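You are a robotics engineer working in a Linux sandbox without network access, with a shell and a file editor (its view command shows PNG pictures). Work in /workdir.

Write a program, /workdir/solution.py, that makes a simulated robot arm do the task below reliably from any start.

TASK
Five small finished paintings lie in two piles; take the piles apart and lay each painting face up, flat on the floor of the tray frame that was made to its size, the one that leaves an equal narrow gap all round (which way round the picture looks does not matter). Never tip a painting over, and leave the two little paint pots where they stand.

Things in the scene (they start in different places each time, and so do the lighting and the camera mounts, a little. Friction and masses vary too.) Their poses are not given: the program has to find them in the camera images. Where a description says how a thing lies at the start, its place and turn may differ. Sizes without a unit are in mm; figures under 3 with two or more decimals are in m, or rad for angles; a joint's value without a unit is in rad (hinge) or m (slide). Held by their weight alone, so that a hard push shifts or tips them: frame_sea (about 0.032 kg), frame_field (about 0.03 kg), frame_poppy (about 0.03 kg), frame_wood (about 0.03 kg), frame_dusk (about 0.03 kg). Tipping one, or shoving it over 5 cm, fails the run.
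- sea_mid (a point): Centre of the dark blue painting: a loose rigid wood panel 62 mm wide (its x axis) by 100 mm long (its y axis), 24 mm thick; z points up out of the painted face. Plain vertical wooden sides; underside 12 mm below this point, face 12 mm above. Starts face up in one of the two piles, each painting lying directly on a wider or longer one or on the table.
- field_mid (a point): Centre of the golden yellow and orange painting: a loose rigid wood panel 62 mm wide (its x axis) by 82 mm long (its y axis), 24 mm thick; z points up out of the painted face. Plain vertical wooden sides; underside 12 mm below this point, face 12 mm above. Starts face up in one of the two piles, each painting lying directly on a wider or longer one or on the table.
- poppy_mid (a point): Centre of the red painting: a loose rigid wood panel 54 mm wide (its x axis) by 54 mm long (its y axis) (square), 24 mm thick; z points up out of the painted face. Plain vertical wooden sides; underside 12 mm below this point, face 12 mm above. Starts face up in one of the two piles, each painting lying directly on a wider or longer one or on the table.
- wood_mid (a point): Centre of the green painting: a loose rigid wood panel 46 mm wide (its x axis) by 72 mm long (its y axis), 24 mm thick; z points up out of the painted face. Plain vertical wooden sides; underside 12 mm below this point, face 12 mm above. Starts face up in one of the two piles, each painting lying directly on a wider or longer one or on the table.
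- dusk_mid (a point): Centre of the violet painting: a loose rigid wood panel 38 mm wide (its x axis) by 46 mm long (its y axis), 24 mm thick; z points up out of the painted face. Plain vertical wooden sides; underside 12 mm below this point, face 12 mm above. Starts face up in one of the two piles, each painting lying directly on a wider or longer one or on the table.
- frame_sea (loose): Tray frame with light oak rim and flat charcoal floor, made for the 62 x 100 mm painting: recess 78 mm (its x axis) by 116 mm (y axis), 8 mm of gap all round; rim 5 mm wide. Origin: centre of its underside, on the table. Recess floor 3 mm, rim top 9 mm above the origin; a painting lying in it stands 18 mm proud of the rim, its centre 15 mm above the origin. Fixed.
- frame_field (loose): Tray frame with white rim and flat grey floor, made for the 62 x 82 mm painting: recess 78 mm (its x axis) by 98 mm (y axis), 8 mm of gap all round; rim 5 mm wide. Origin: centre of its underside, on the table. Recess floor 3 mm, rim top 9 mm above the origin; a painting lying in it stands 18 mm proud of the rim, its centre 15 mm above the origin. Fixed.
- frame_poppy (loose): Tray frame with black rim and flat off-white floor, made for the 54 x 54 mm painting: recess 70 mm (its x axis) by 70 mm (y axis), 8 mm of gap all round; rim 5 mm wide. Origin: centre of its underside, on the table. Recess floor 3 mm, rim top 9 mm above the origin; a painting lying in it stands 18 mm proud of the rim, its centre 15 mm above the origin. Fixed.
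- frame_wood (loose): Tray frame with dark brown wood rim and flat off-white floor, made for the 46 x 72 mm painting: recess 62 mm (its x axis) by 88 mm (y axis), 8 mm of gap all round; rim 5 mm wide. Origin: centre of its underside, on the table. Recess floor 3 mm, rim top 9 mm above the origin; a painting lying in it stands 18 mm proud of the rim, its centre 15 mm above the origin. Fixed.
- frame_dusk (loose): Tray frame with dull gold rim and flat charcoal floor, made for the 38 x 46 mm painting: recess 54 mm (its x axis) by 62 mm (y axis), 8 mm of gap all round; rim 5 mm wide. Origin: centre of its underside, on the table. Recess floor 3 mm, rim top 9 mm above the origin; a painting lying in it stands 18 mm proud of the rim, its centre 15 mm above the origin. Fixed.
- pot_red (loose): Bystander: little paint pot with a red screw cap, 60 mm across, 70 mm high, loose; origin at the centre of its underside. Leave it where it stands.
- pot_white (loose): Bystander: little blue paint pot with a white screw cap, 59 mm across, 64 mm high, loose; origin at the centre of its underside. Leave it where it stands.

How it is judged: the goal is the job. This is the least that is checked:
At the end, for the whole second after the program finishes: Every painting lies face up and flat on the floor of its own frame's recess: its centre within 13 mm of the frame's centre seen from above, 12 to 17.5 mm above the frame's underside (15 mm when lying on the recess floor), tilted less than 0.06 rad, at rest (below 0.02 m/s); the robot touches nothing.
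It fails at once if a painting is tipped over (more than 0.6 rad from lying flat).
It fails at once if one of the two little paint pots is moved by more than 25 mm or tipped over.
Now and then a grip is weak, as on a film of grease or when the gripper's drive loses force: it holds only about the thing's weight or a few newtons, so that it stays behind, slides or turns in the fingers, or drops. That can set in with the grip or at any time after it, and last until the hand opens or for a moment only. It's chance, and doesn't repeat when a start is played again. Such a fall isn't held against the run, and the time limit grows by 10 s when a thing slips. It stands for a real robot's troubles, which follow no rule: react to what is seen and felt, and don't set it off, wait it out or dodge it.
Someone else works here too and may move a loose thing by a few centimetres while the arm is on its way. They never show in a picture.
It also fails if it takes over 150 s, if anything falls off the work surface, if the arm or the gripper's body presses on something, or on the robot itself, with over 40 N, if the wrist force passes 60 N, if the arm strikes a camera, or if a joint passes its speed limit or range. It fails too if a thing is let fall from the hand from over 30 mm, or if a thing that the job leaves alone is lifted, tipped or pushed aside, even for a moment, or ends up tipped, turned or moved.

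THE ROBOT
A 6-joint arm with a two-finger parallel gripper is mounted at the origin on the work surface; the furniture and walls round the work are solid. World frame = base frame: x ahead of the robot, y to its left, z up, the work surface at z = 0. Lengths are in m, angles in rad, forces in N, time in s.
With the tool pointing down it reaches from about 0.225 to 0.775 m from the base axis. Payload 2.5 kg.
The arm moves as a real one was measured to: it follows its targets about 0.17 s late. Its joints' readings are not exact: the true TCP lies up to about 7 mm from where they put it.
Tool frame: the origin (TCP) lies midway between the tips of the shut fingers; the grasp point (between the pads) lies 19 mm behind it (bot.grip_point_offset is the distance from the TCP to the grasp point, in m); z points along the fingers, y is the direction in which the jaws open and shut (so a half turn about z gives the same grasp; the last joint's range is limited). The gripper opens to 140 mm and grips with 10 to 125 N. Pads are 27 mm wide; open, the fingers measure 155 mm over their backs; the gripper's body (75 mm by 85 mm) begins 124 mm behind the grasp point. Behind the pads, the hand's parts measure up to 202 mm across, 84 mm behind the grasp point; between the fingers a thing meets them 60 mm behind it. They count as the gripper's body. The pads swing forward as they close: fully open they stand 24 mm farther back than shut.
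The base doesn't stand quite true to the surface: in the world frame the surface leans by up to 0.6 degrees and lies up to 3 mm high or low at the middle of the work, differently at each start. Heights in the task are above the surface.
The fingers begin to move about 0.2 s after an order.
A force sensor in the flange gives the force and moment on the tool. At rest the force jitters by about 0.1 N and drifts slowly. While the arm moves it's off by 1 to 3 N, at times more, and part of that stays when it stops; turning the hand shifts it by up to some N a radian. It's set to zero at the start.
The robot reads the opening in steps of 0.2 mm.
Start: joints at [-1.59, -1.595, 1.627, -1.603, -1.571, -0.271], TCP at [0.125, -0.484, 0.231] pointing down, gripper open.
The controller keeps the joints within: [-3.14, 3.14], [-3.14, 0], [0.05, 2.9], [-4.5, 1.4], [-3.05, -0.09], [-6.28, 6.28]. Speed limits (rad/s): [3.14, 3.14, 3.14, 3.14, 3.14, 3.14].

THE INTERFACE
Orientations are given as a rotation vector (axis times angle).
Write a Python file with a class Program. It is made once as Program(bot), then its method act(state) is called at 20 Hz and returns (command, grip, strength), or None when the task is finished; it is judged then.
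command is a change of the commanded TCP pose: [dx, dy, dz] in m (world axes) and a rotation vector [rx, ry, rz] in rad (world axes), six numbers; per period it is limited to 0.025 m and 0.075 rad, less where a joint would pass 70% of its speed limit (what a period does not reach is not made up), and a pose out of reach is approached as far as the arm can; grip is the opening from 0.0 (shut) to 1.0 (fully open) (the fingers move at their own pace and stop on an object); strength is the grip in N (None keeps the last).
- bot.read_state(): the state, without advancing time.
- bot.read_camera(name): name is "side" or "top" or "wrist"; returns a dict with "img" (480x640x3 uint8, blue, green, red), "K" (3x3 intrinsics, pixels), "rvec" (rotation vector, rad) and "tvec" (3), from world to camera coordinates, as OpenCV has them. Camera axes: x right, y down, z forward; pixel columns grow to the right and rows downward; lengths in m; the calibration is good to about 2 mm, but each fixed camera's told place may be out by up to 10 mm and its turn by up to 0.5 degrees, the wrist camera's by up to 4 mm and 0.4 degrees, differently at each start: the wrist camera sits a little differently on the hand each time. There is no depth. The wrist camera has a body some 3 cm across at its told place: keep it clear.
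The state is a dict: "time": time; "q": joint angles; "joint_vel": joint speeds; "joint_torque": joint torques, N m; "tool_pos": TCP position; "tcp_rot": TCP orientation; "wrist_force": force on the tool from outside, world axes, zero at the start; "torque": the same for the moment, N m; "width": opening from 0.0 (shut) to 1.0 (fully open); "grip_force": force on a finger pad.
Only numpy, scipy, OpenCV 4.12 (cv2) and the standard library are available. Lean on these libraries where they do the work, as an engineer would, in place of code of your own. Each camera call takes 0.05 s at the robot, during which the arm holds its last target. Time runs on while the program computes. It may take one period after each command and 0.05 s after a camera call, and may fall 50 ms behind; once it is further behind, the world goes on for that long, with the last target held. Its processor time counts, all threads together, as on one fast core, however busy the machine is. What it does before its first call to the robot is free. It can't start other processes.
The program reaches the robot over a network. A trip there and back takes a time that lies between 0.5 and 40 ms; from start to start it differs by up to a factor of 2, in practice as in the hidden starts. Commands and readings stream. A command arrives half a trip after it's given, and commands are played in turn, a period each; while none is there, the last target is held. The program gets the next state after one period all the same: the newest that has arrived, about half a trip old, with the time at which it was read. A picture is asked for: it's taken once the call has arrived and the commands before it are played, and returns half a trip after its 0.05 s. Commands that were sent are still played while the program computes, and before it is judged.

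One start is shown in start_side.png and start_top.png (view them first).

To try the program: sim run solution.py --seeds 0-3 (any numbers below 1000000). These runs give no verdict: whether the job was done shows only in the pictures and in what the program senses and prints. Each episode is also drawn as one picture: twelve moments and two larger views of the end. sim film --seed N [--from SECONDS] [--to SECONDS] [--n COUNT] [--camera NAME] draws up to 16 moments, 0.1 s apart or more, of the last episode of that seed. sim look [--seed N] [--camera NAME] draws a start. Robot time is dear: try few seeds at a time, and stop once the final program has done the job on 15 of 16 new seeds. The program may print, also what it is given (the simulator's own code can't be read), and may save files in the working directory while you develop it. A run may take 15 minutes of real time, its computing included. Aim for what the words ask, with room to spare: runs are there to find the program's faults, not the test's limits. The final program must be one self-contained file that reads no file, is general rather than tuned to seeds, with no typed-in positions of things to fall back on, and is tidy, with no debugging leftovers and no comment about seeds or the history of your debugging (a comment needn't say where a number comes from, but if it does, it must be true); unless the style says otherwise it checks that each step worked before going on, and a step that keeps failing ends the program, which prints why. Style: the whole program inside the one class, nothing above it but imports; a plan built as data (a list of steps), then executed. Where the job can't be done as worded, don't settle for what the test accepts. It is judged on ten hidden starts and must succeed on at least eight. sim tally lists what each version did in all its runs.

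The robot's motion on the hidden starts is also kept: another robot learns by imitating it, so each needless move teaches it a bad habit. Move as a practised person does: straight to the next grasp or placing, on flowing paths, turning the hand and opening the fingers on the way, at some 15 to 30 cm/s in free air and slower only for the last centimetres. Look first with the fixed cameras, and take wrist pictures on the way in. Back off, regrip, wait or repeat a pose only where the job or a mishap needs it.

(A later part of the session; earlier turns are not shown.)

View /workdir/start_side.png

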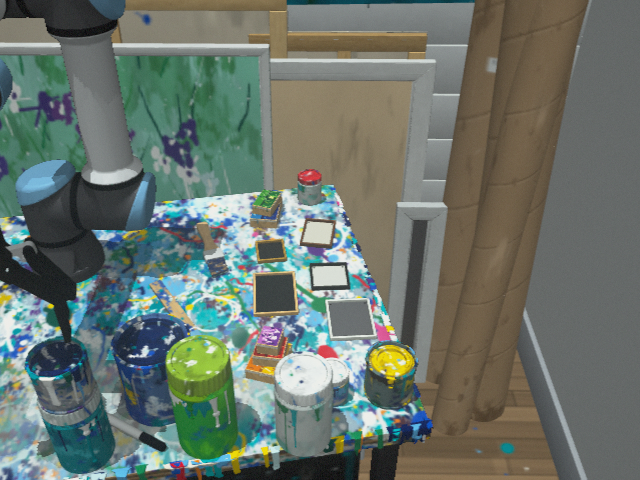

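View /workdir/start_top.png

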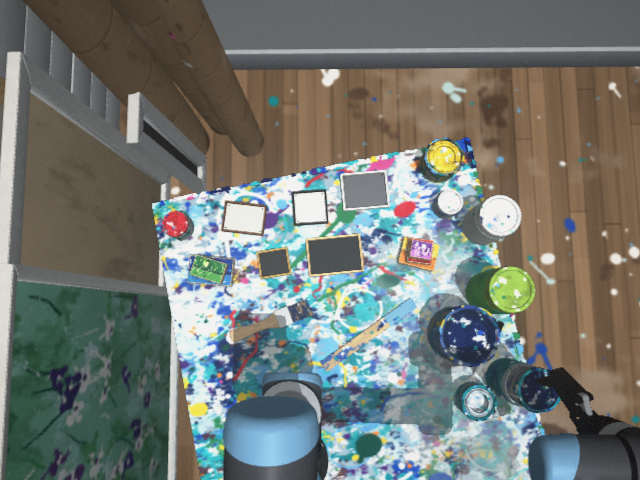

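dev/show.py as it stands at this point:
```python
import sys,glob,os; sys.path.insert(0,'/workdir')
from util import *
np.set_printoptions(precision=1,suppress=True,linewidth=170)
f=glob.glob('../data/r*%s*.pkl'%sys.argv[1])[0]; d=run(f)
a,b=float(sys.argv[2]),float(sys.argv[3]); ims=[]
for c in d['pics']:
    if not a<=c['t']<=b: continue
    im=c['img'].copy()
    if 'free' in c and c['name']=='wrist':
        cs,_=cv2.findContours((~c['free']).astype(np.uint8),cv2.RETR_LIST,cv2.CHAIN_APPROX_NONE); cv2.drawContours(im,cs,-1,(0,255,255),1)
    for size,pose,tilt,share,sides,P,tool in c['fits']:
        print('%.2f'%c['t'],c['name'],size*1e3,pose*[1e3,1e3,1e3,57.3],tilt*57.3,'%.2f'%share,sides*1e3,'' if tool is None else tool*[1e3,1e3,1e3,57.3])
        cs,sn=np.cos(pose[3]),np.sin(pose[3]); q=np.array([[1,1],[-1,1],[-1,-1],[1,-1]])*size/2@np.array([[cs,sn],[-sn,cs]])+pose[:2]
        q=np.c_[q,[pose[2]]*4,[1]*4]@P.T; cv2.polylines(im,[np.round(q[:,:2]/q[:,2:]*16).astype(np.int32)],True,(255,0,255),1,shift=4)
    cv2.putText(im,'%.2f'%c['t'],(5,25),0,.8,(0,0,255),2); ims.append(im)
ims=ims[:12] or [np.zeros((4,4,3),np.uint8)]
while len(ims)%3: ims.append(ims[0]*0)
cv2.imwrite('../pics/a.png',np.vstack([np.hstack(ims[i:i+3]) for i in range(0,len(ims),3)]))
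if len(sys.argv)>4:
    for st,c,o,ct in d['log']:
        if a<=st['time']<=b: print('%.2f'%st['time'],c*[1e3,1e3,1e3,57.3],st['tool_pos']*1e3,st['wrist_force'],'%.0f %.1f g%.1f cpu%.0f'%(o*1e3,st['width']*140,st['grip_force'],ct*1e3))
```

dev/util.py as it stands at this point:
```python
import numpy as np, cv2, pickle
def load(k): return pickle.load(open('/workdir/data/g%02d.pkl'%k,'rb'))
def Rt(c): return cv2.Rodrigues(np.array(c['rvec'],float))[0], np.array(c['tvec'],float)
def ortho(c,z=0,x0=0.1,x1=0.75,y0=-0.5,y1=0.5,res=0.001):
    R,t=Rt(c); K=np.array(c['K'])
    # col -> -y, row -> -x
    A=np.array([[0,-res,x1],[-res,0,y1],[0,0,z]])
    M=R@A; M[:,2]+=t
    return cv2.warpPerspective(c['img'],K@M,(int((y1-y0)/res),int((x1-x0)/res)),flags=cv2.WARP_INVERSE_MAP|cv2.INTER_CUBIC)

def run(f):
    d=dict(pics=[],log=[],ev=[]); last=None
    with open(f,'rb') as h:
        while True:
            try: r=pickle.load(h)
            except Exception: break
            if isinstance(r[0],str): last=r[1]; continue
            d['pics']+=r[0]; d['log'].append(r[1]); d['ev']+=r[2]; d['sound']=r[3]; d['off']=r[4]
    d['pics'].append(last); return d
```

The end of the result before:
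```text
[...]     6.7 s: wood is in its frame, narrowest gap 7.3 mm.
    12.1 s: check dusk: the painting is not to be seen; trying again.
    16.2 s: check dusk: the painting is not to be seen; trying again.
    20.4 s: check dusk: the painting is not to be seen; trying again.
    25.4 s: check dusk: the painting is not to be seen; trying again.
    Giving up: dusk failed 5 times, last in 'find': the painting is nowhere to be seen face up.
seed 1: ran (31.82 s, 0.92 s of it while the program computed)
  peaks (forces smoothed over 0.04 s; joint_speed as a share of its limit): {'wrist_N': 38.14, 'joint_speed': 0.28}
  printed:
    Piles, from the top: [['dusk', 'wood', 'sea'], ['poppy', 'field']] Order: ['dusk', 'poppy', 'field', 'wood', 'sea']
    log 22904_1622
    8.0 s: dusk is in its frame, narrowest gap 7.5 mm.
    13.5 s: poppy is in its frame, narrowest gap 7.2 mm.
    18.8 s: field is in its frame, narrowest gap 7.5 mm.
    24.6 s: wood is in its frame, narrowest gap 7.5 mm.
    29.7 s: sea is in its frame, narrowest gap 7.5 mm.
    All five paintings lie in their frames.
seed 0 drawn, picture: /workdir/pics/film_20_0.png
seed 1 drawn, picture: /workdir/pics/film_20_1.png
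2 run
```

```bash
cd /workdir/dev; python3 show.py 22889 7 17; python3 - <<'E'
from util import *
import glob
np.set_printoptions(precision=1,suppress=True,linewidth=170)
for k in ('22889','22904'):
    d=run(glob.glob('../data/r%s*'%k)[0])
    for e in d['ev']: print(e[0],'%.2f'%e[1],*[np.array(x)*1e3 if not isinstance(x,str) else x for x in e[2:]])
    print(np.array(d['sound'])*1e3); print(np.array(d['off'])*1e3)
    print([(round(st['time'],2),round(float(np.linalg.norm(st['wrist_force'])))) for st,*_ in d['log'] if np.linalg.norm(st['wrist_force'])>12])
E
```

View /workdir/pics/a.png

View /workdir/pics/film_20_1.png

```text
7.86 top [35.2 43.2] [446.2 191.7  72.  -21.1] [ 0. -0.] 0.65 [27.5 30.  30.   0. ] 
7.86 top [35.2 43.2] [446.2 191.7  72.  -21.1] [ 0. -0.] 0.65 [27.5 30.  30.   0. ] 
8.69 wrist [35.2 43.2] [441.8 191.5  77.1 -20.8] [ 0. -0.] 1.00 [37.5 37.5 30.  30. ] [445.8 191.7 108.9 -23.7]
10.42 wrist [35.2 43.2] [436.7  99.3  93.9 -13.3] [ 1.8 -2.6] 1.00 [37.5 37.5 30.  30. ] [437.   99.2  79.5 -12.8]
10.42 wrist [54. 62.] [430.3   3.4   9.7  -3.7] [-0.  0.] 0.99 [57.5 57.5 50.  47.5] [437.   99.2  79.5 -12.8]
11.04 wrist [35.2 43.2] [430.7   6.1  65.3  -4.2] [ 1.5 -2.8] 1.00 [37.5 37.5 30.  30. ] [430.9   6.1  50.8  -3.8]
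11.04 wrist [54. 62.] [429.5   3.6   9.7  -3.6] [ 0. -0.] 1.00 [27.5 20.   0.  50. ] [430.9   6.1  50.8  -3.8]
12.12 wrist [35.2 43.2] [429.4   2.9  33.3  -4.2] [-0.4 -4.2] 1.00 [ 5.   2.5 30.  30. ] [429.9   3.6  16.7  -3.1]
12.12 wrist [35.2 43.2] [429.4   2.9  33.3  -4.2] [-0.4 -4.2] 1.00 [ 5.   2.5 30.  30. ] [429.9   3.6  16.7  -3.1]
12.49 wrist [35.2 43.2] [429.8   3.8  30.5  -2.9] [ 0.8 -0.6] 1.00 [37.5 37.5 30.  30. ] [429.8   3.6  16.9  -3.1]
12.49 wrist [35.2 43.2] [429.8   3.8  30.5  -3. ] [ 1.  -0.8] 1.00 [37.5 37.5 30.  30. ] [429.8   3.6  16.9  -3.1]
12.49 wrist [35.2 43.2] [437.3 -11.2  69.6 -93.2] [1.4 0.6] 0.80 [25. 25.  0. 30.] [429.8   3.6  16.9  -3.1]
13.41 wrist [35.2 43.2] [430.    3.9  29.7  -3.3] [-0.1 -2.2] 1.00 [37.5 37.5 30.  30. ] [430.2   3.7  69.5  -2.9]
15.18 wrist [35.2 43.2] [429.6   3.2  54.6  -3.4] [1.2 0.6] 1.00 [37.5 37.5 30.  30. ] [429.8   3.6  38.7  -3.5]
15.18 wrist [54. 62.] [429.6   3.5  10.   -3.7] [ 0. -0.] 1.00 [22.5 22.5  0.  50. ] [429.8   3.6  38.7  -3.5]
16.22 wrist [35.2 43.2] [430.    3.5  31.3  -3.8] [1.3 0.5] 1.00 [ 2.5  2.5 30.  30. ] [430.    3.9  15.5  -3.9]
16.22 wrist [35.2 43.2] [430.    3.5  31.3  -3.8] [1.3 0.5] 1.00 [ 2.5  2.5 30.  30. ] [430.    3.9  15.5  -3.9]
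16.65 wrist [35.2 43.2] [429.9   3.7  30.7  -3.5] [ 1.4 -0.1] 1.00 [37.5 37.5 30.  30. ] [429.9   3.9  15.8  -3.9]
16.65 wrist [35.2 43.2] [429.9   3.8  30.6  -3.5] [ 1.6 -0. ] 1.00 [37.5 37.5 30.  30. ] [429.9   3.9  15.8  -3.9]
16.65 wrist [35.2 43.2] [437.2 -11.6  70.3 -93.9] [0.9 0.3] 0.80 [25. 25.  0. 30.] [429.9   3.9  15.8  -3.9]
seat 5.71 wood [549.7 -52.9  13.3 161. ] [-0.2  0.1 14.4 -0. ] [0.8 2.2]
down 6.73 [549.7 -52.9  17.  161. ]
seat 11.04 dusk [429.8   3.6  16.2 -54.6] [-0.3 -0.  14.5 -7.5] [3.7 1.1]
down 12.12 [429.8   3.6  16.9 -54.6]
seat 15.18 dusk [429.9   3.9  15.2 -67.8] [-0.2 -0.4 15.9  2.7] [4.1 0.7]
down 16.22 [429.9   3.9  15.8 -67.8]
seat 19.33 dusk [429.8   3.7  15.7 -70.9] [-0.3 -0.2 15.6  5.7] [4.3 0.6]
down 20.36 [429.8   3.7  15.9 -70.9]
seat 23.42 dusk [429.8   3.6  16.2 -60. ] [-0.3 -0.  15.1 -3. ] [4.4 0.5]
down 25.44 [429.8   3.6  13.2 -60. ]
[[ 443.3 -263.3   -0.9    2.5]
 [ 442.4 -264.3    3.2    2.5]
 [ 549.4  -52.8    4.4    1. ]
 [ 441.8  191.5    5.1    2.5]
 [ 429.5    3.6    4.4    1. ]
 [ 429.6    3.5    4.7    1. ]
 [ 429.6    3.5    4.5    1. ]
 [ 429.5    3.6    1.3    1. ]]
[[-0.7 -0.9]
 [ 2.2  2.5]
 [-1.3  1.4]
 [-3.8 -0.6]
 [-1.4 -1.4]]
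[(6.53, 17), (6.58, 20), (11.92, 23), (11.97, 24), (15.97, 16), (16.02, 30), (16.07, 31), (20.16, 25), (20.21, 26)]
seat 6.52 dusk [580.8  90.4  10.9 146.6] [-0.  -0.2 15.   0.4] [-1.2  3.2]
down 7.95 [580.8  90.4  12.2 146.6]
seat 12.43 poppy [555.6 -41.3  10.4 113.8] [-0.1 -0.1 16.1  0.6] [-0.5  0.9]
down 13.46 [555.6 -41.3  12.3 113.8]
seat 17.84 field [420.8  73.7  12.3 194.2] [-0.   0.2 16.1 -0.7] [1.4 1. ]
down 18.77 [420.8  73.7  16.5 194.2]
seat 23.41 wood [ 433.5 -113.1   13.1   13.2] [-0.2  0.  15.7  3. ] [1.9 0.7]
down 24.59 [ 433.5 -113.1   12.6   13.2]
seat 28.72 sea [ 623.  -186.6    8.7   98.6] [-0.1 -0.  17.   0.6] [-1.2  1.1]
down 29.70 [ 623.  -186.6   11.4   98.6]
[[ 423.  -283.9   -4.6    2.5]
 [ 421.9 -284.8    0.1    2.5]
 [ 580.7   90.2    0.1    1. ]
 [ 435.4  219.     1.2    2.5]
 [ 555.5  -41.4    1.4    1. ]
 [ 434.1  218.7    6.2    2.5]
 [ 420.7   73.8    5.5    1. ]
 [ 423.  -284.3    1.8    2.5]
 [ 422.5 -283.4    0.8    2.5]
 [ 433.3 -113.1    1.3    1. ]
 [ 425.8 -285.1    2.3    2.5]
 [ 425.1 -284.3    1.4    2.5]
 [ 622.9 -186.7    1.5    1. ]]
[[ 11.  -13.4]
 [ 12.4 -13. ]
 [ 11.3 -10. ]
 [  9.5  -9.5]
 [ 12.3 -11.9]
 [ 10.9 -11.3]
 [  9.6 -12. ]
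 [  8.8 -15.7]
 [ 11.2 -14. ]
 [ 11.4 -16.2]]
[(7.7, 14), (7.75, 18), (13.16, 16), (13.21, 24), (13.26, 26), (18.48, 29), (18.52, 38), (18.57, 43), (24.29, 19), (24.34, 28), (24.39, 35), (29.4, 13), (29.45, 14), (29.5, 16)]
```

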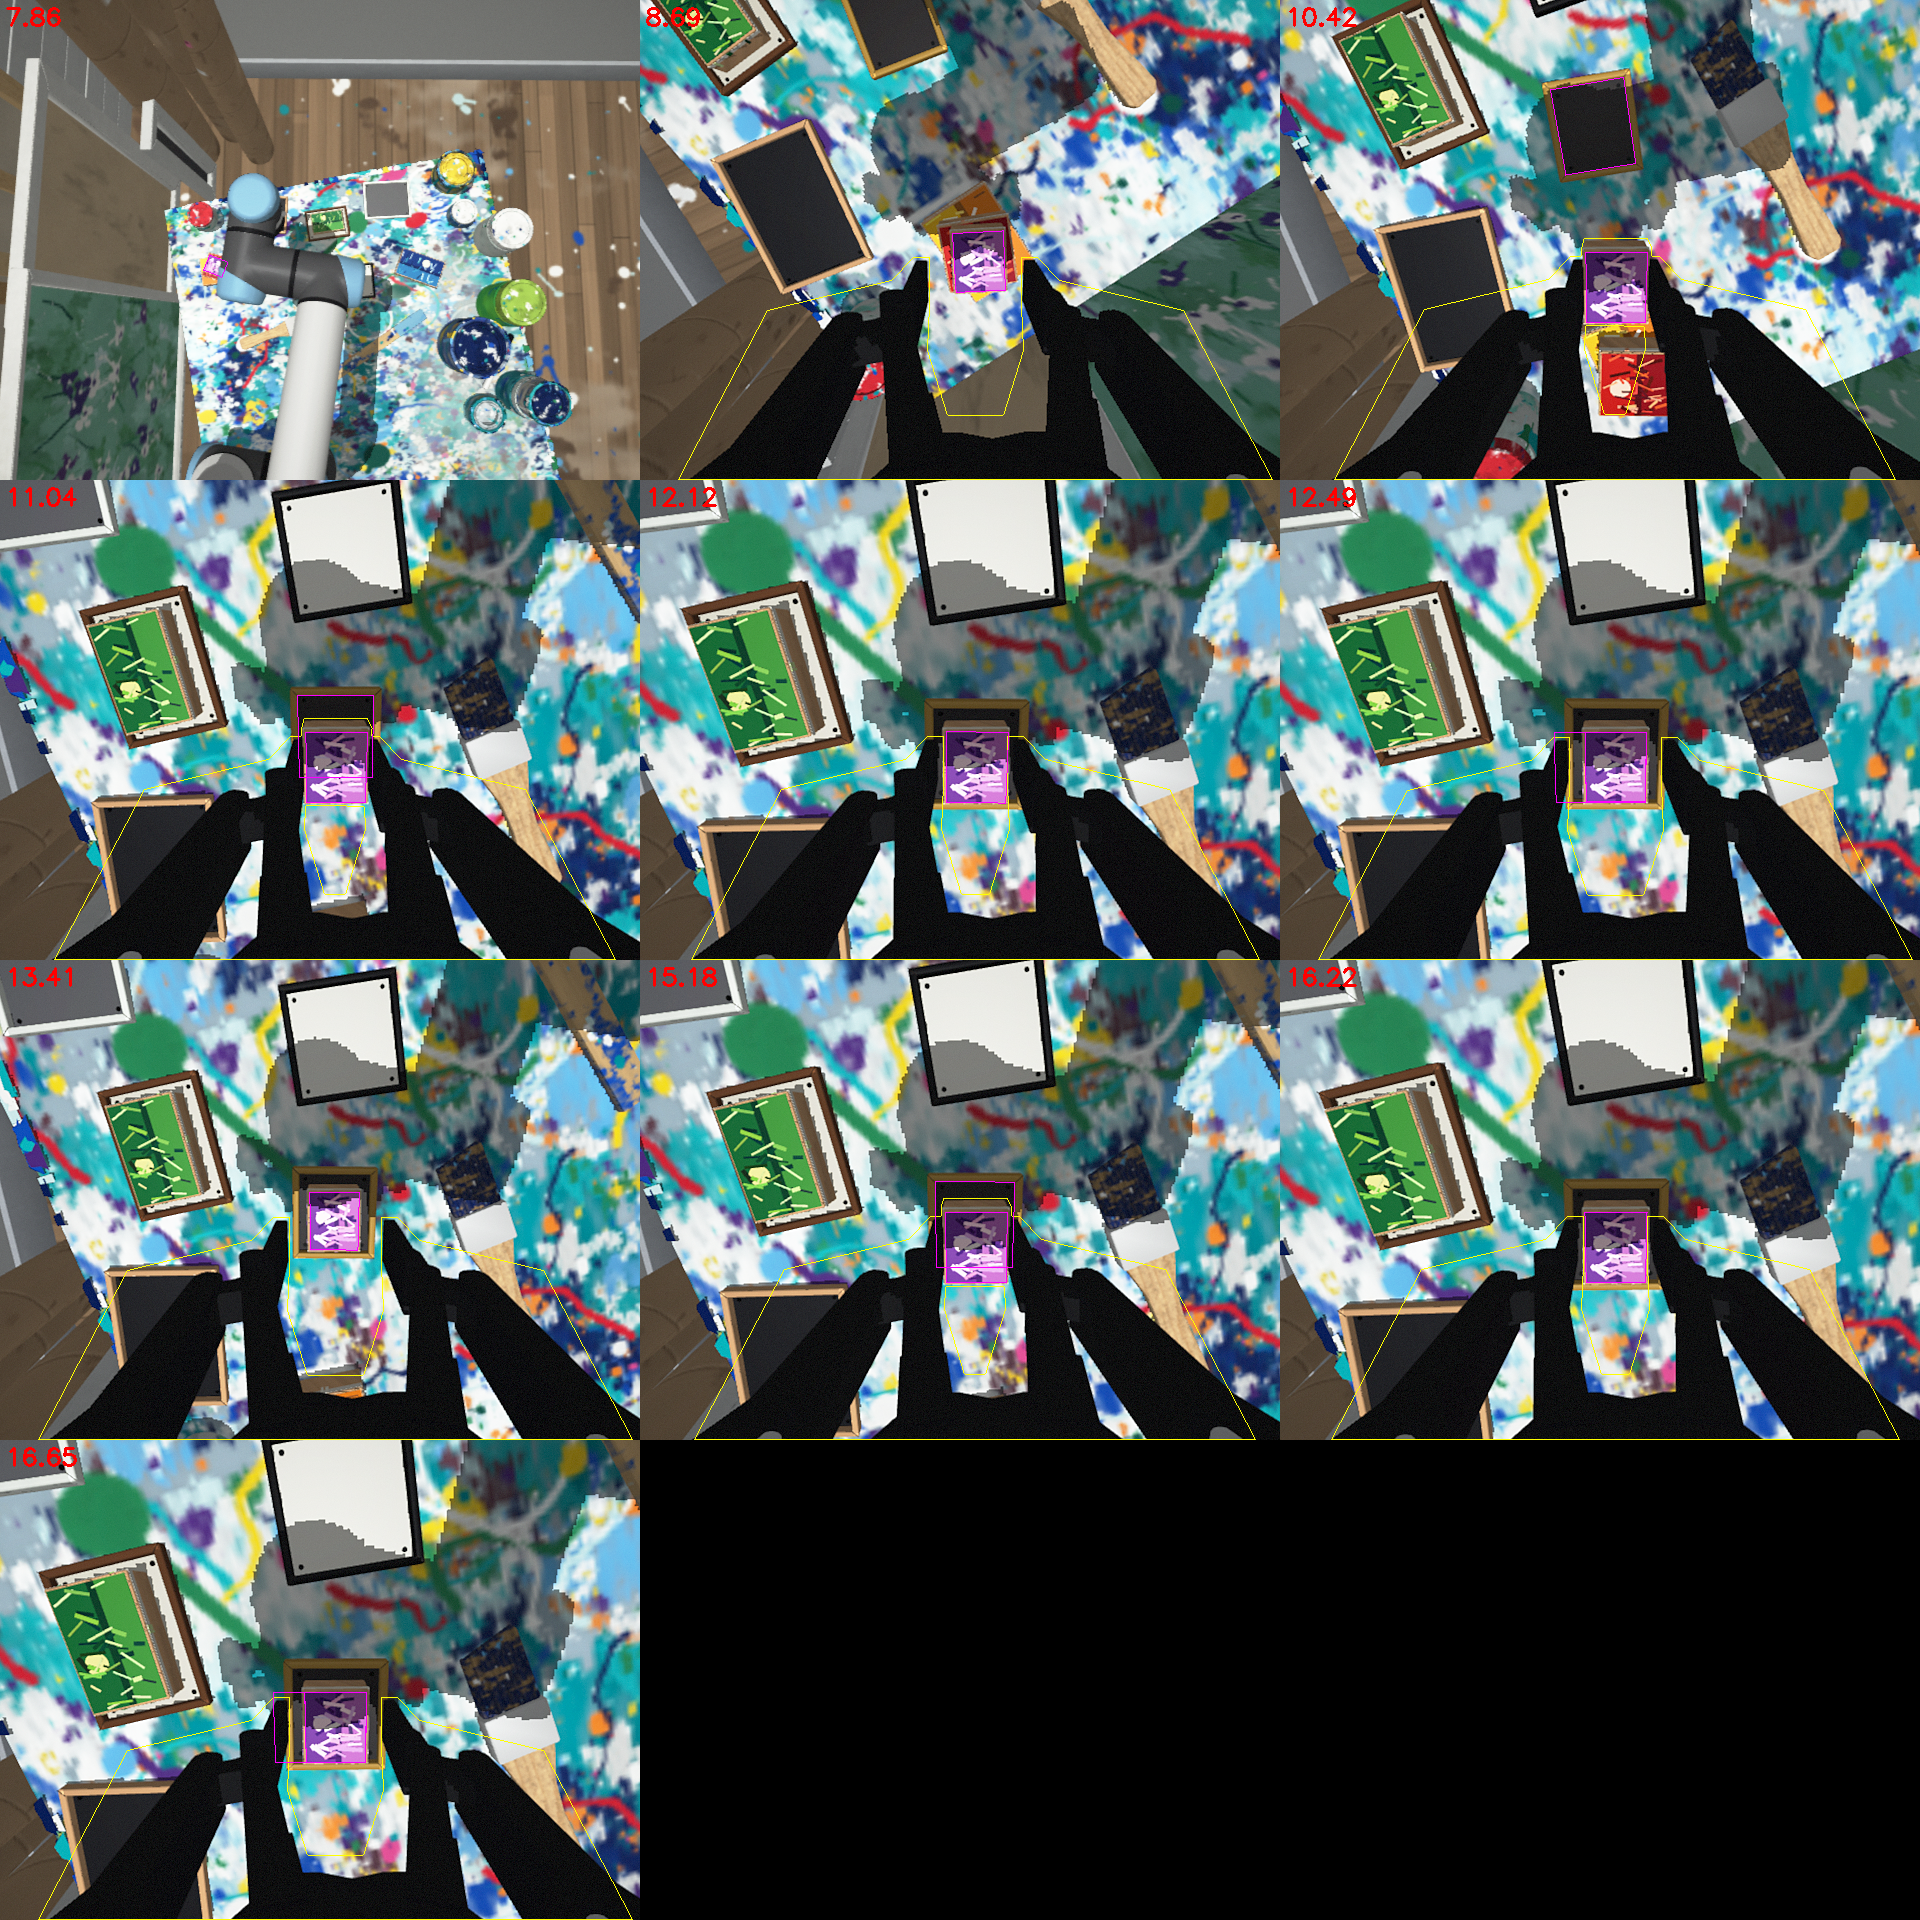

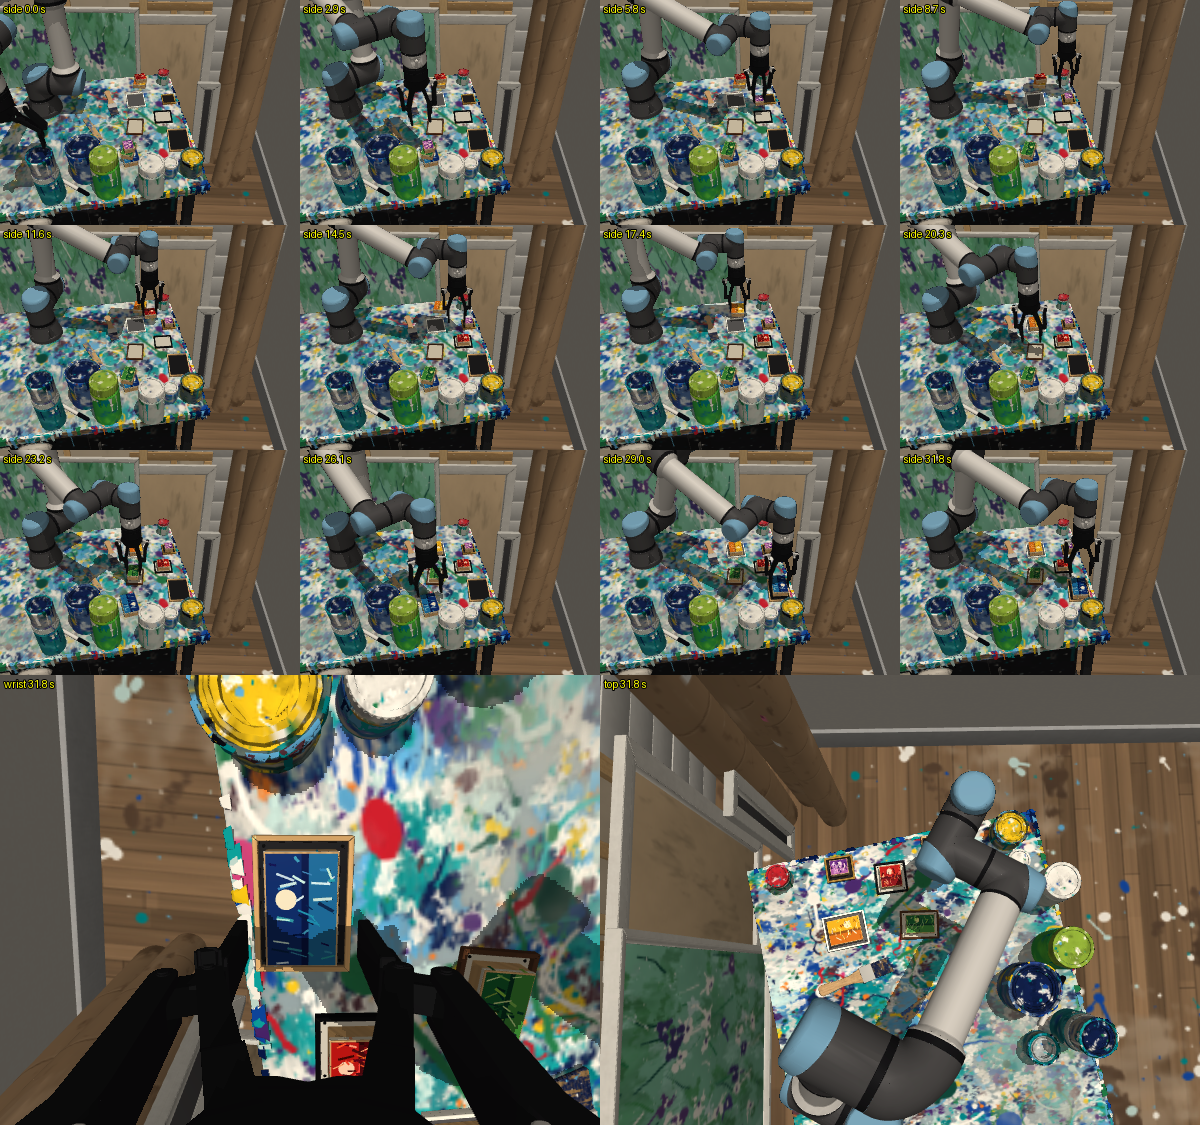

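```bash
cd /workdir/dev; python3 show.py 22889 22.3 26 1 | cut -c1-130; python3 show.py 22904 17.8 18.8 1 | cut -c1-130;python3 show.py 22889 21 31 >/dev/null
```

View /workdir/pics/a.png

```text
23.42 wrist [35.2 43.2] [429.6   3.5  54.1  -4. ] [ 0.7 -1.1] 1.00 [37.5 37.5 30.  30. ] [429.9   3.5  39.   -3.8]
23.42 wrist [54. 62.] [429.5   3.6  10.3  -3.6] [ 0. -0.] 1.00 [20. 20.  0. 50.] [429.9   3.5  39.   -3.8]
25.44 wrist [35.2 43.2] [429.9   3.5  32.5  -1.2] [0.3 3.9] 1.00 [ 5.  0. 30. 30.] [429.8   3.6  13.2  -3.4]
25.44 wrist [35.2 43.2] [429.8   3.3  33.   -1.5] [0.3 3.8] 1.00 [ 5.  0. 30. 30.] [429.8   3.6  13.2  -3.4]
22.32 [430.    3.4  18.8  -4.3] [430.2   3.3  42.7] [2.  0.1 0.4] 58 58.0 g0.0 cpu0
22.37 [430.    3.4  16.6  -4.3] [430.2   3.3  36.6] [ 1.7  0.6 -0.1] 58 58.0 g0.0 cpu0
22.42 [430.    3.4  15.9  -4.3] [430.1   3.3  31. ] [ 1.5 -0.5 -0.4] 58 58.0 g0.0 cpu0
22.47 [430.    3.4  15.9  -4.3] [430.    3.4  26.2] [ 1.2 -0.4 -0.7] 0 58.0 g0.0 cpu2
22.52 [430.    3.4  15.9  -4.3] [429.9   3.4  22.4] [ 1.7  0.2 -0.2] 0 58.0 g0.0 cpu0
22.57 [430.    3.4  15.9  -4.3] [429.9   3.4  19.7] [ 1.8 -0.9 -0.2] 0 58.0 g0.0 cpu0
22.62 [430.    3.4  15.9  -4.3] [429.9   3.4  18.1] [ 1.4 -0.7 -0. ] 0 58.0 g0.0 cpu0
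22.67 [430.    3.4  15.9  -4.3] [429.9   3.4  17.1] [ 1.4 -0.9 -0.2] 0 58.0 g0.0 cpu0
22.72 [430.    3.4  15.9  -4.3] [429.9   3.4  16.6] [ 1.8 -0.8 -0.1] 0 54.0 g0.0 cpu0
22.77 [430.    3.4  15.9  -4.3] [429.9   3.4  16.3] [ 1.8 -0.6  0. ] 0 41.9 g0.0 cpu0
22.82 [430.    3.4  16.8  -4.3] [430.2   3.3  16.3] [0.7 0.6 5.1] 0 37.3 g16.4 cpu14
22.87 [430.    3.4  19.3  -4.3] [430.2   3.3  16.3] [0.3 0.5 7.9] 0 37.3 g16.6 cpu0
22.92 [430.    3.4  23.2  -4.3] [430.2   3.3  16.3] [ 0.8 -0.1  4.8] 0 37.3 g16.4 cpu0
22.97 [430.    3.4  27.9  -4.3] [430.    3.4  16.5] [ 1.5 -0.8 -1.1] 0 37.3 g15.9 cpu0
23.02 [430.    3.4  32.9  -4.3] [429.9   3.4  17.4] [ 1.5 -0.4 -0.9] 0 37.3 g16.2 cpu0
23.07 [429.9   3.4  37.6  -4.2] [429.8   3.4  19.4] [ 1.2 -0.7 -0.9] 0 37.3 g16.2 cpu0
23.12 [429.8   3.5  41.   -4. ] [429.8   3.4  22.4] [ 1.6 -0.3 -1.3] 0 37.3 g16.2 cpu0
23.17 [429.7   3.5  42.1  -3.9] [429.9   3.4  26.2] [ 1.4 -0.2 -1.4] 0 37.3 g16.2 cpu0
23.22 [429.6   3.5  41.   -3.8] [429.9   3.4  30.4] [ 1.6 -0.3 -0.6] 0 37.3 g16.2 cpu0
23.27 [429.6   3.5  38.8  -3.7] [430.    3.4  34.4] [ 1.6 -0.7 -0.6] 0 37.3 g16.2 cpu0
23.32 [429.6   3.5  36.8  -3.7] [430.    3.4  37.4] [ 1.9 -0.4 -0. ] 0 37.3 g16.2 cpu0
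23.37 [429.6   3.5  35.4  -3.7] [430.    3.4  39. ] [ 1.9 -0.3  0.4] 0 37.3 g16.2 cpu0
23.42 [429.6   3.5  34.1  -3.7] [430.    3.4  39.3] [ 1.6 -0.4 -0.2] 0 37.3 g16.2 cpu43
23.54 [429.7   3.6  32.   -3.6] [429.6   3.5  37. ] [ 1.8 -0.3 -0.6] 0 37.3 g16.2 cpu0
23.59 [429.7   3.6  29.   -3.5] [429.6   3.5  36.2] [ 2.3 -0.7 -0.4] 0 37.3 g16.2 cpu0
23.64 [429.8   3.6  25.1  -3.5] [429.6   3.6  35.4] [ 1.5 -0.8 -0.3] 0 37.3 g16.2 cpu0
23.69 [429.8   3.6  21.7  -3.4] [429.7   3.5  34.1] [ 0.9 -1.   0.2] 0 37.3 g16.2 cpu0
23.74 [429.8   3.6  19.1  -3.4] [429.7   3.6  32.2] [ 1.8 -0.4 -0.2] 0 37.3 g16.2 cpu0
23.79 [429.8   3.6  17.9  -3.4] [429.8   3.6  29.7] [ 1.9 -0.2  0.1] 0 37.3 g16.2 cpu0
23.84 [429.8   3.6  17.3  -3.4] [429.8   3.6  26.8] [ 2.  -0.5 -0.2] 0 37.3 g16.2 cpu0
23.89 [429.8   3.6  16.7  -3.4] [429.8   3.6  23.9] [ 1.8 -0.5 -0.9] 0 37.3 g16.2 cpu0
23.94 [429.8   3.6  16.1  -3.4] [429.7   3.6  21.5] [ 2.4 -0.2 -0.5] 0 37.3 g16.2 cpu0
23.99 [429.8   3.6  15.5  -3.4] [429.7   3.6  19.8] [ 1.5 -0.6 -0.8] 0 37.3 g16.2 cpu0
24.04 [429.8   3.6  14.9  -3.4] [429.7   3.6  18.5] [ 1.6 -0.3 -0.9] 0 37.3 g16.2 cpu0
24.09 [429.8   3.6  14.3  -3.4] [429.7   3.6  17.5] [ 1.8 -0.5 -0.7] 0 37.3 g16.2 cpu0
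24.14 [429.8   3.6  13.7  -3.4] [429.7   3.6  16.6] [ 1.7 -0.5 -0.4] 0 37.3 g16.2 cpu0
24.19 [429.8   3.6  13.1  -3.4] [429.8   3.6  16. ] [ 1.1 -0.6  1.9] 0 37.3 g16.6 cpu0
24.24 [429.8   3.6  12.5  -3.4] [429.8   3.6  15.4] [ 1.6 -0.8  1.9] 0 37.3 g16.8 cpu0
24.29 [429.8   3.6  11.9  -3.4] [429.9   3.6  14.7] [ 1.3 -0.7  1.7] 0 37.3 g17.1 cpu0
24.34 [429.8   3.6  11.3  -3.4] [429.9   3.6  14.1] [ 0.9 -1.1  2.2] 0 37.3 g18.0 cpu0
24.39 [429.8   3.6  10.7  -3.4] [429.9   3.6  13.5] [ 1.  -0.5  2.2] 0 37.3 g18.9 cpu0
24.44 [429.8   3.6  13.2  -3.4] [429.9   3.6  12.9] [ 0.8 -0.7  2.3] 48 37.3 g19.1 cpu0
24.49 [429.8   3.6  13.2  -3.4] [429.9   3.6  12.3] [ 0.9 -0.5  2.2] 48 37.3 g19.4 cpu0
24.54 [429.8   3.6  13.2  -3.4] [429.9   3.6  11.9] [ 1.4 -0.4  1.6] 48 37.3 g19.1 cpu0
24.59 [429.8   3.6  13.2  -3.4] [429.7   3.6  12. ] [ 1.7 -0.3  0.1] 48 37.3 g18.1 cpu0
24.64 [429.8   3.6  13.2  -3.4] [429.8   3.6  12.4] [ 1.5 -0.3 -0.5] 48 37.3 g18.1 cpu0
24.69 [429.8   3.6  13.2  -3.4] [429.8   3.6  12.7] [ 1.2 -0.2 -0.7] 48 40.5 g18.3 cpu0
24.74 [429.8   3.6  13.2  -3.4] [429.8   3.6  12.9] [ 1.2 -0.7 -0.6] 48 40.5 g17.0 cpu0
24.79 [429.8   3.6  13.2  -3.4] [429.8   3.6  13. ] [ 1.3 -0.6 -0.7] 48 40.5 g17.0 cpu0
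24.84 [429.8   3.6  13.2  -3.4] [429.8   3.6  13.1] [ 1.7 -0.1 -0.4] 48 40.5 g17.0 cpu0
24.89 [429.8   3.6  13.2  -3.4] [429.8   3.6  13.1] [ 1.5 -0.2 -0.9] 48 40.5 g17.0 cpu1
24.94 [429.8   3.6  13.2  -3.4] [429.8   3.6  13.1] [ 1.5 -0.3 -1.1] 48 40.5 g17.0 cpu0
24.99 [429.8   3.6  13.2  -3.4] [429.8   3.6  13.2] [ 1.1 -0.5 -0.8] 48 40.5 g17.0 cpu0
25.04 [429.8   3.6  13.2  -3.4] [429.8   3.6  13.2] [ 1.4 -0.6 -0.7] 48 40.5 g17.0 cpu0
25.09 [429.8   3.6  13.2  -3.4] [429.8   3.6  13.2] [ 1.4 -0.2 -1. ] 48 40.5 g17.0 cpu0
25.14 [429.8   3.6  13.2  -3.4] [429.8   3.6  13.2] [ 1.4 -0.6 -0.7] 48 40.5 g17.0 cpu0
25.19 [429.8   3.6  13.2  -3.4] [429.7   3.6  13.2] [ 1.4 -0.2 -0.8] 48 40.5 g17.0 cpu0
25.24 [429.8   3.6  13.2  -3.4] [429.8   3.6  13.2] [ 1.3 -0.4 -0.6] 48 40.5 g17.0 cpu0
25.29 [429.8   3.6  13.2  -3.4] [429.8   3.6  13.2] [ 1.5 -0.4 -0.5] 48 40.5 g17.0 cpu0
25.34 [429.8   3.6  13.2  -3.4] [429.7   3.6  13.2] [ 1.4 -0.2 -0.8] 48 40.5 g17.0 cpu0
25.39 [429.8   3.6  13.2  -3.4] [429.7   3.6  13.2] [ 1.4 -0.4 -0.9] 48 40.5 g17.0 cpu0
25.44 [429.8   3.6  13.2  -3.4] [429.8   3.6  13.2] [ 1.3 -0.3 -0.8] 58 40.5 g17.0 cpu144
25.62 [429.8   3.6  13.2  -3.4] [429.7   3.6  13.2] [ 1.6 -0.4 -1. ] 58 40.5 g17.0 cpu0
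25.67 [429.8   3.6  13.2  -3.4] [429.8   3.6  13.2] [ 1.6 -0.5 -0.8] 58 40.5 g17.0 cpu0
25.72 [429.8   3.6  13.2  -3.4] [429.7   3.6  13.2] [ 1.1  0.  -1. ] 58 40.5 g17.0 cpu0
25.77 [429.8   3.6  13.2  -3.4] [429.8   3.6  13.2] [ 1.5 -0.5 -0.8] 58 40.5 g17.0 cpu0
25.82 [429.8   3.6  13.2  -3.4] [429.8   3.6  13.2] [ 1.1 -0.3 -0.8] 58 40.5 g17.0 cpu0
25.87 [429.8   3.6  13.2  -3.4] [429.8   3.6  13.2] [ 1.2 -0.4 -0.7] 58 40.5 g17.0 cpu0
25.92 [429.8   3.6  13.2  -3.4] [429.8   3.6  13.2] [ 1.4 -0.2 -0.9] 58 40.5 g17.0 cpu0
25.97 [429.8   3.6  13.2  -3.4] [429.8   3.6  13.2] [ 1.1 -0.4 -0.6] 58 40.5 g17.0 cpu0
17.84 wrist [59.2 79.2] [422.8  78.5  55.8  10.4] [-0.6  0.1] 1.00 [75. 75. 55. 55.] [422.8  78.3  39.7  10.5]
17.84 wrist [78. 98.] [420.7  73.8   7.4  11.1] [-0.  0.] 0.90 [ 0.  37.5  0.  72.5] [422.8  78.3  39.7  10.5]
18.77 wrist [59.2 79.2] [420.9  73.9  33.   11.2] [-1.4  0.1] 1.00 [75. 75. 55. 55.] [420.8  73.7  16.2  11.1]
18.77 wrist [78. 98.] [421.4  73.8   9.8  11. ] [-0.  0.] 0.97 [35.  32.5  0.  72.5] [420.8  73.7  16.2  11.1]
17.84 [422.2  74.1  29.4  11. ] [423.1  80.2  41.8] [ 0.  -0.3 -0.3] 0 61.0 g16.5 cpu90
17.98 [421.8  74.   27.7  11. ] [422.3  75.5  34.3] [-0.3 -0.2 -0.9] 0 61.0 g16.5 cpu0
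18.02 [421.3  73.9  25.2  11.1] [422.3  74.9  32.8] [ 0.1  0.1 -0.7] 0 61.0 g16.5 cpu0
18.07 [420.9  73.7  21.8  11.1] [422.3  74.5  31.5] [0.2 0.4 0.1] 0 61.0 g16.5 cpu0
18.12 [420.8  73.7  18.6  11.1] [422.1  74.3  30.1] [ 0.2 -0.2 -0. ] 0 61.0 g16.5 cpu0
18.18 [420.8  73.7  16.2  11.1] [421.9  74.2  28.4] [ 0.1 -0.2  0. ] 0 61.0 g16.5 cpu0
18.23 [420.8  73.7  15.   11.1] [421.6  74.   26.2] [-0.3 -0.3  0.1] 0 61.0 g16.5 cpu1
18.27 [420.8  73.7  14.4  11.1] [421.3  73.9  23.6] [ 0.4  0.2 -0.4] 0 61.0 g16.5 cpu0
18.32 [420.8  73.7  13.8  11.1] [421.1  73.8  20.9] [-0.1  0.  -0.4] 0 61.0 g16.5 cpu0
18.38 [420.8  73.7  13.2  11.1] [420.9  73.8  18.7] [ 0.1 -0.1 -0.4] 0 61.0 g16.5 cpu0
18.43 [420.8  73.7  12.6  11.1] [420.8  73.7  17. ] [-0.3  0.1 -0.4] 0 61.0 g16.5 cpu0
18.48 [420.8  73.7  16.5  11.1] [421.2  73.7  16.2] [-4.5  0.7 28.4] 72 61.2 g18.8 cpu0
18.52 [420.8  73.7  16.5  11.1] [421.9  73.6  15.9] [-6.9  0.7 37.7] 72 61.2 g19.6 cpu0
18.57 [420.8  73.7  16.5  11.1] [422.1  73.5  15.6] [-10.1   1.5  42.1] 72 61.2 g20.1 cpu0
18.62 [420.8  73.7  16.5  11.1] [422.   73.5  15.8] [ 0.6 -0.5 10.8] 72 61.2 g17.6 cpu0
18.68 [420.8  73.7  16.5  11.1] [421.6  73.6  15.9] [ 0.9 -0.3  2.6] 72 61.0 g17.0 cpu1
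18.73 [420.8  73.7  16.5  11.1] [421.1  73.6  16. ] [-0.3 -0.3 -0.2] 72 63.4 g0.0 cpu0
18.77 [420.8  73.7  16.5  11.1] [420.9  73.7  16.1] [-0.  -0.2 -0.1] 72 71.5 g0.0 cpu86
```

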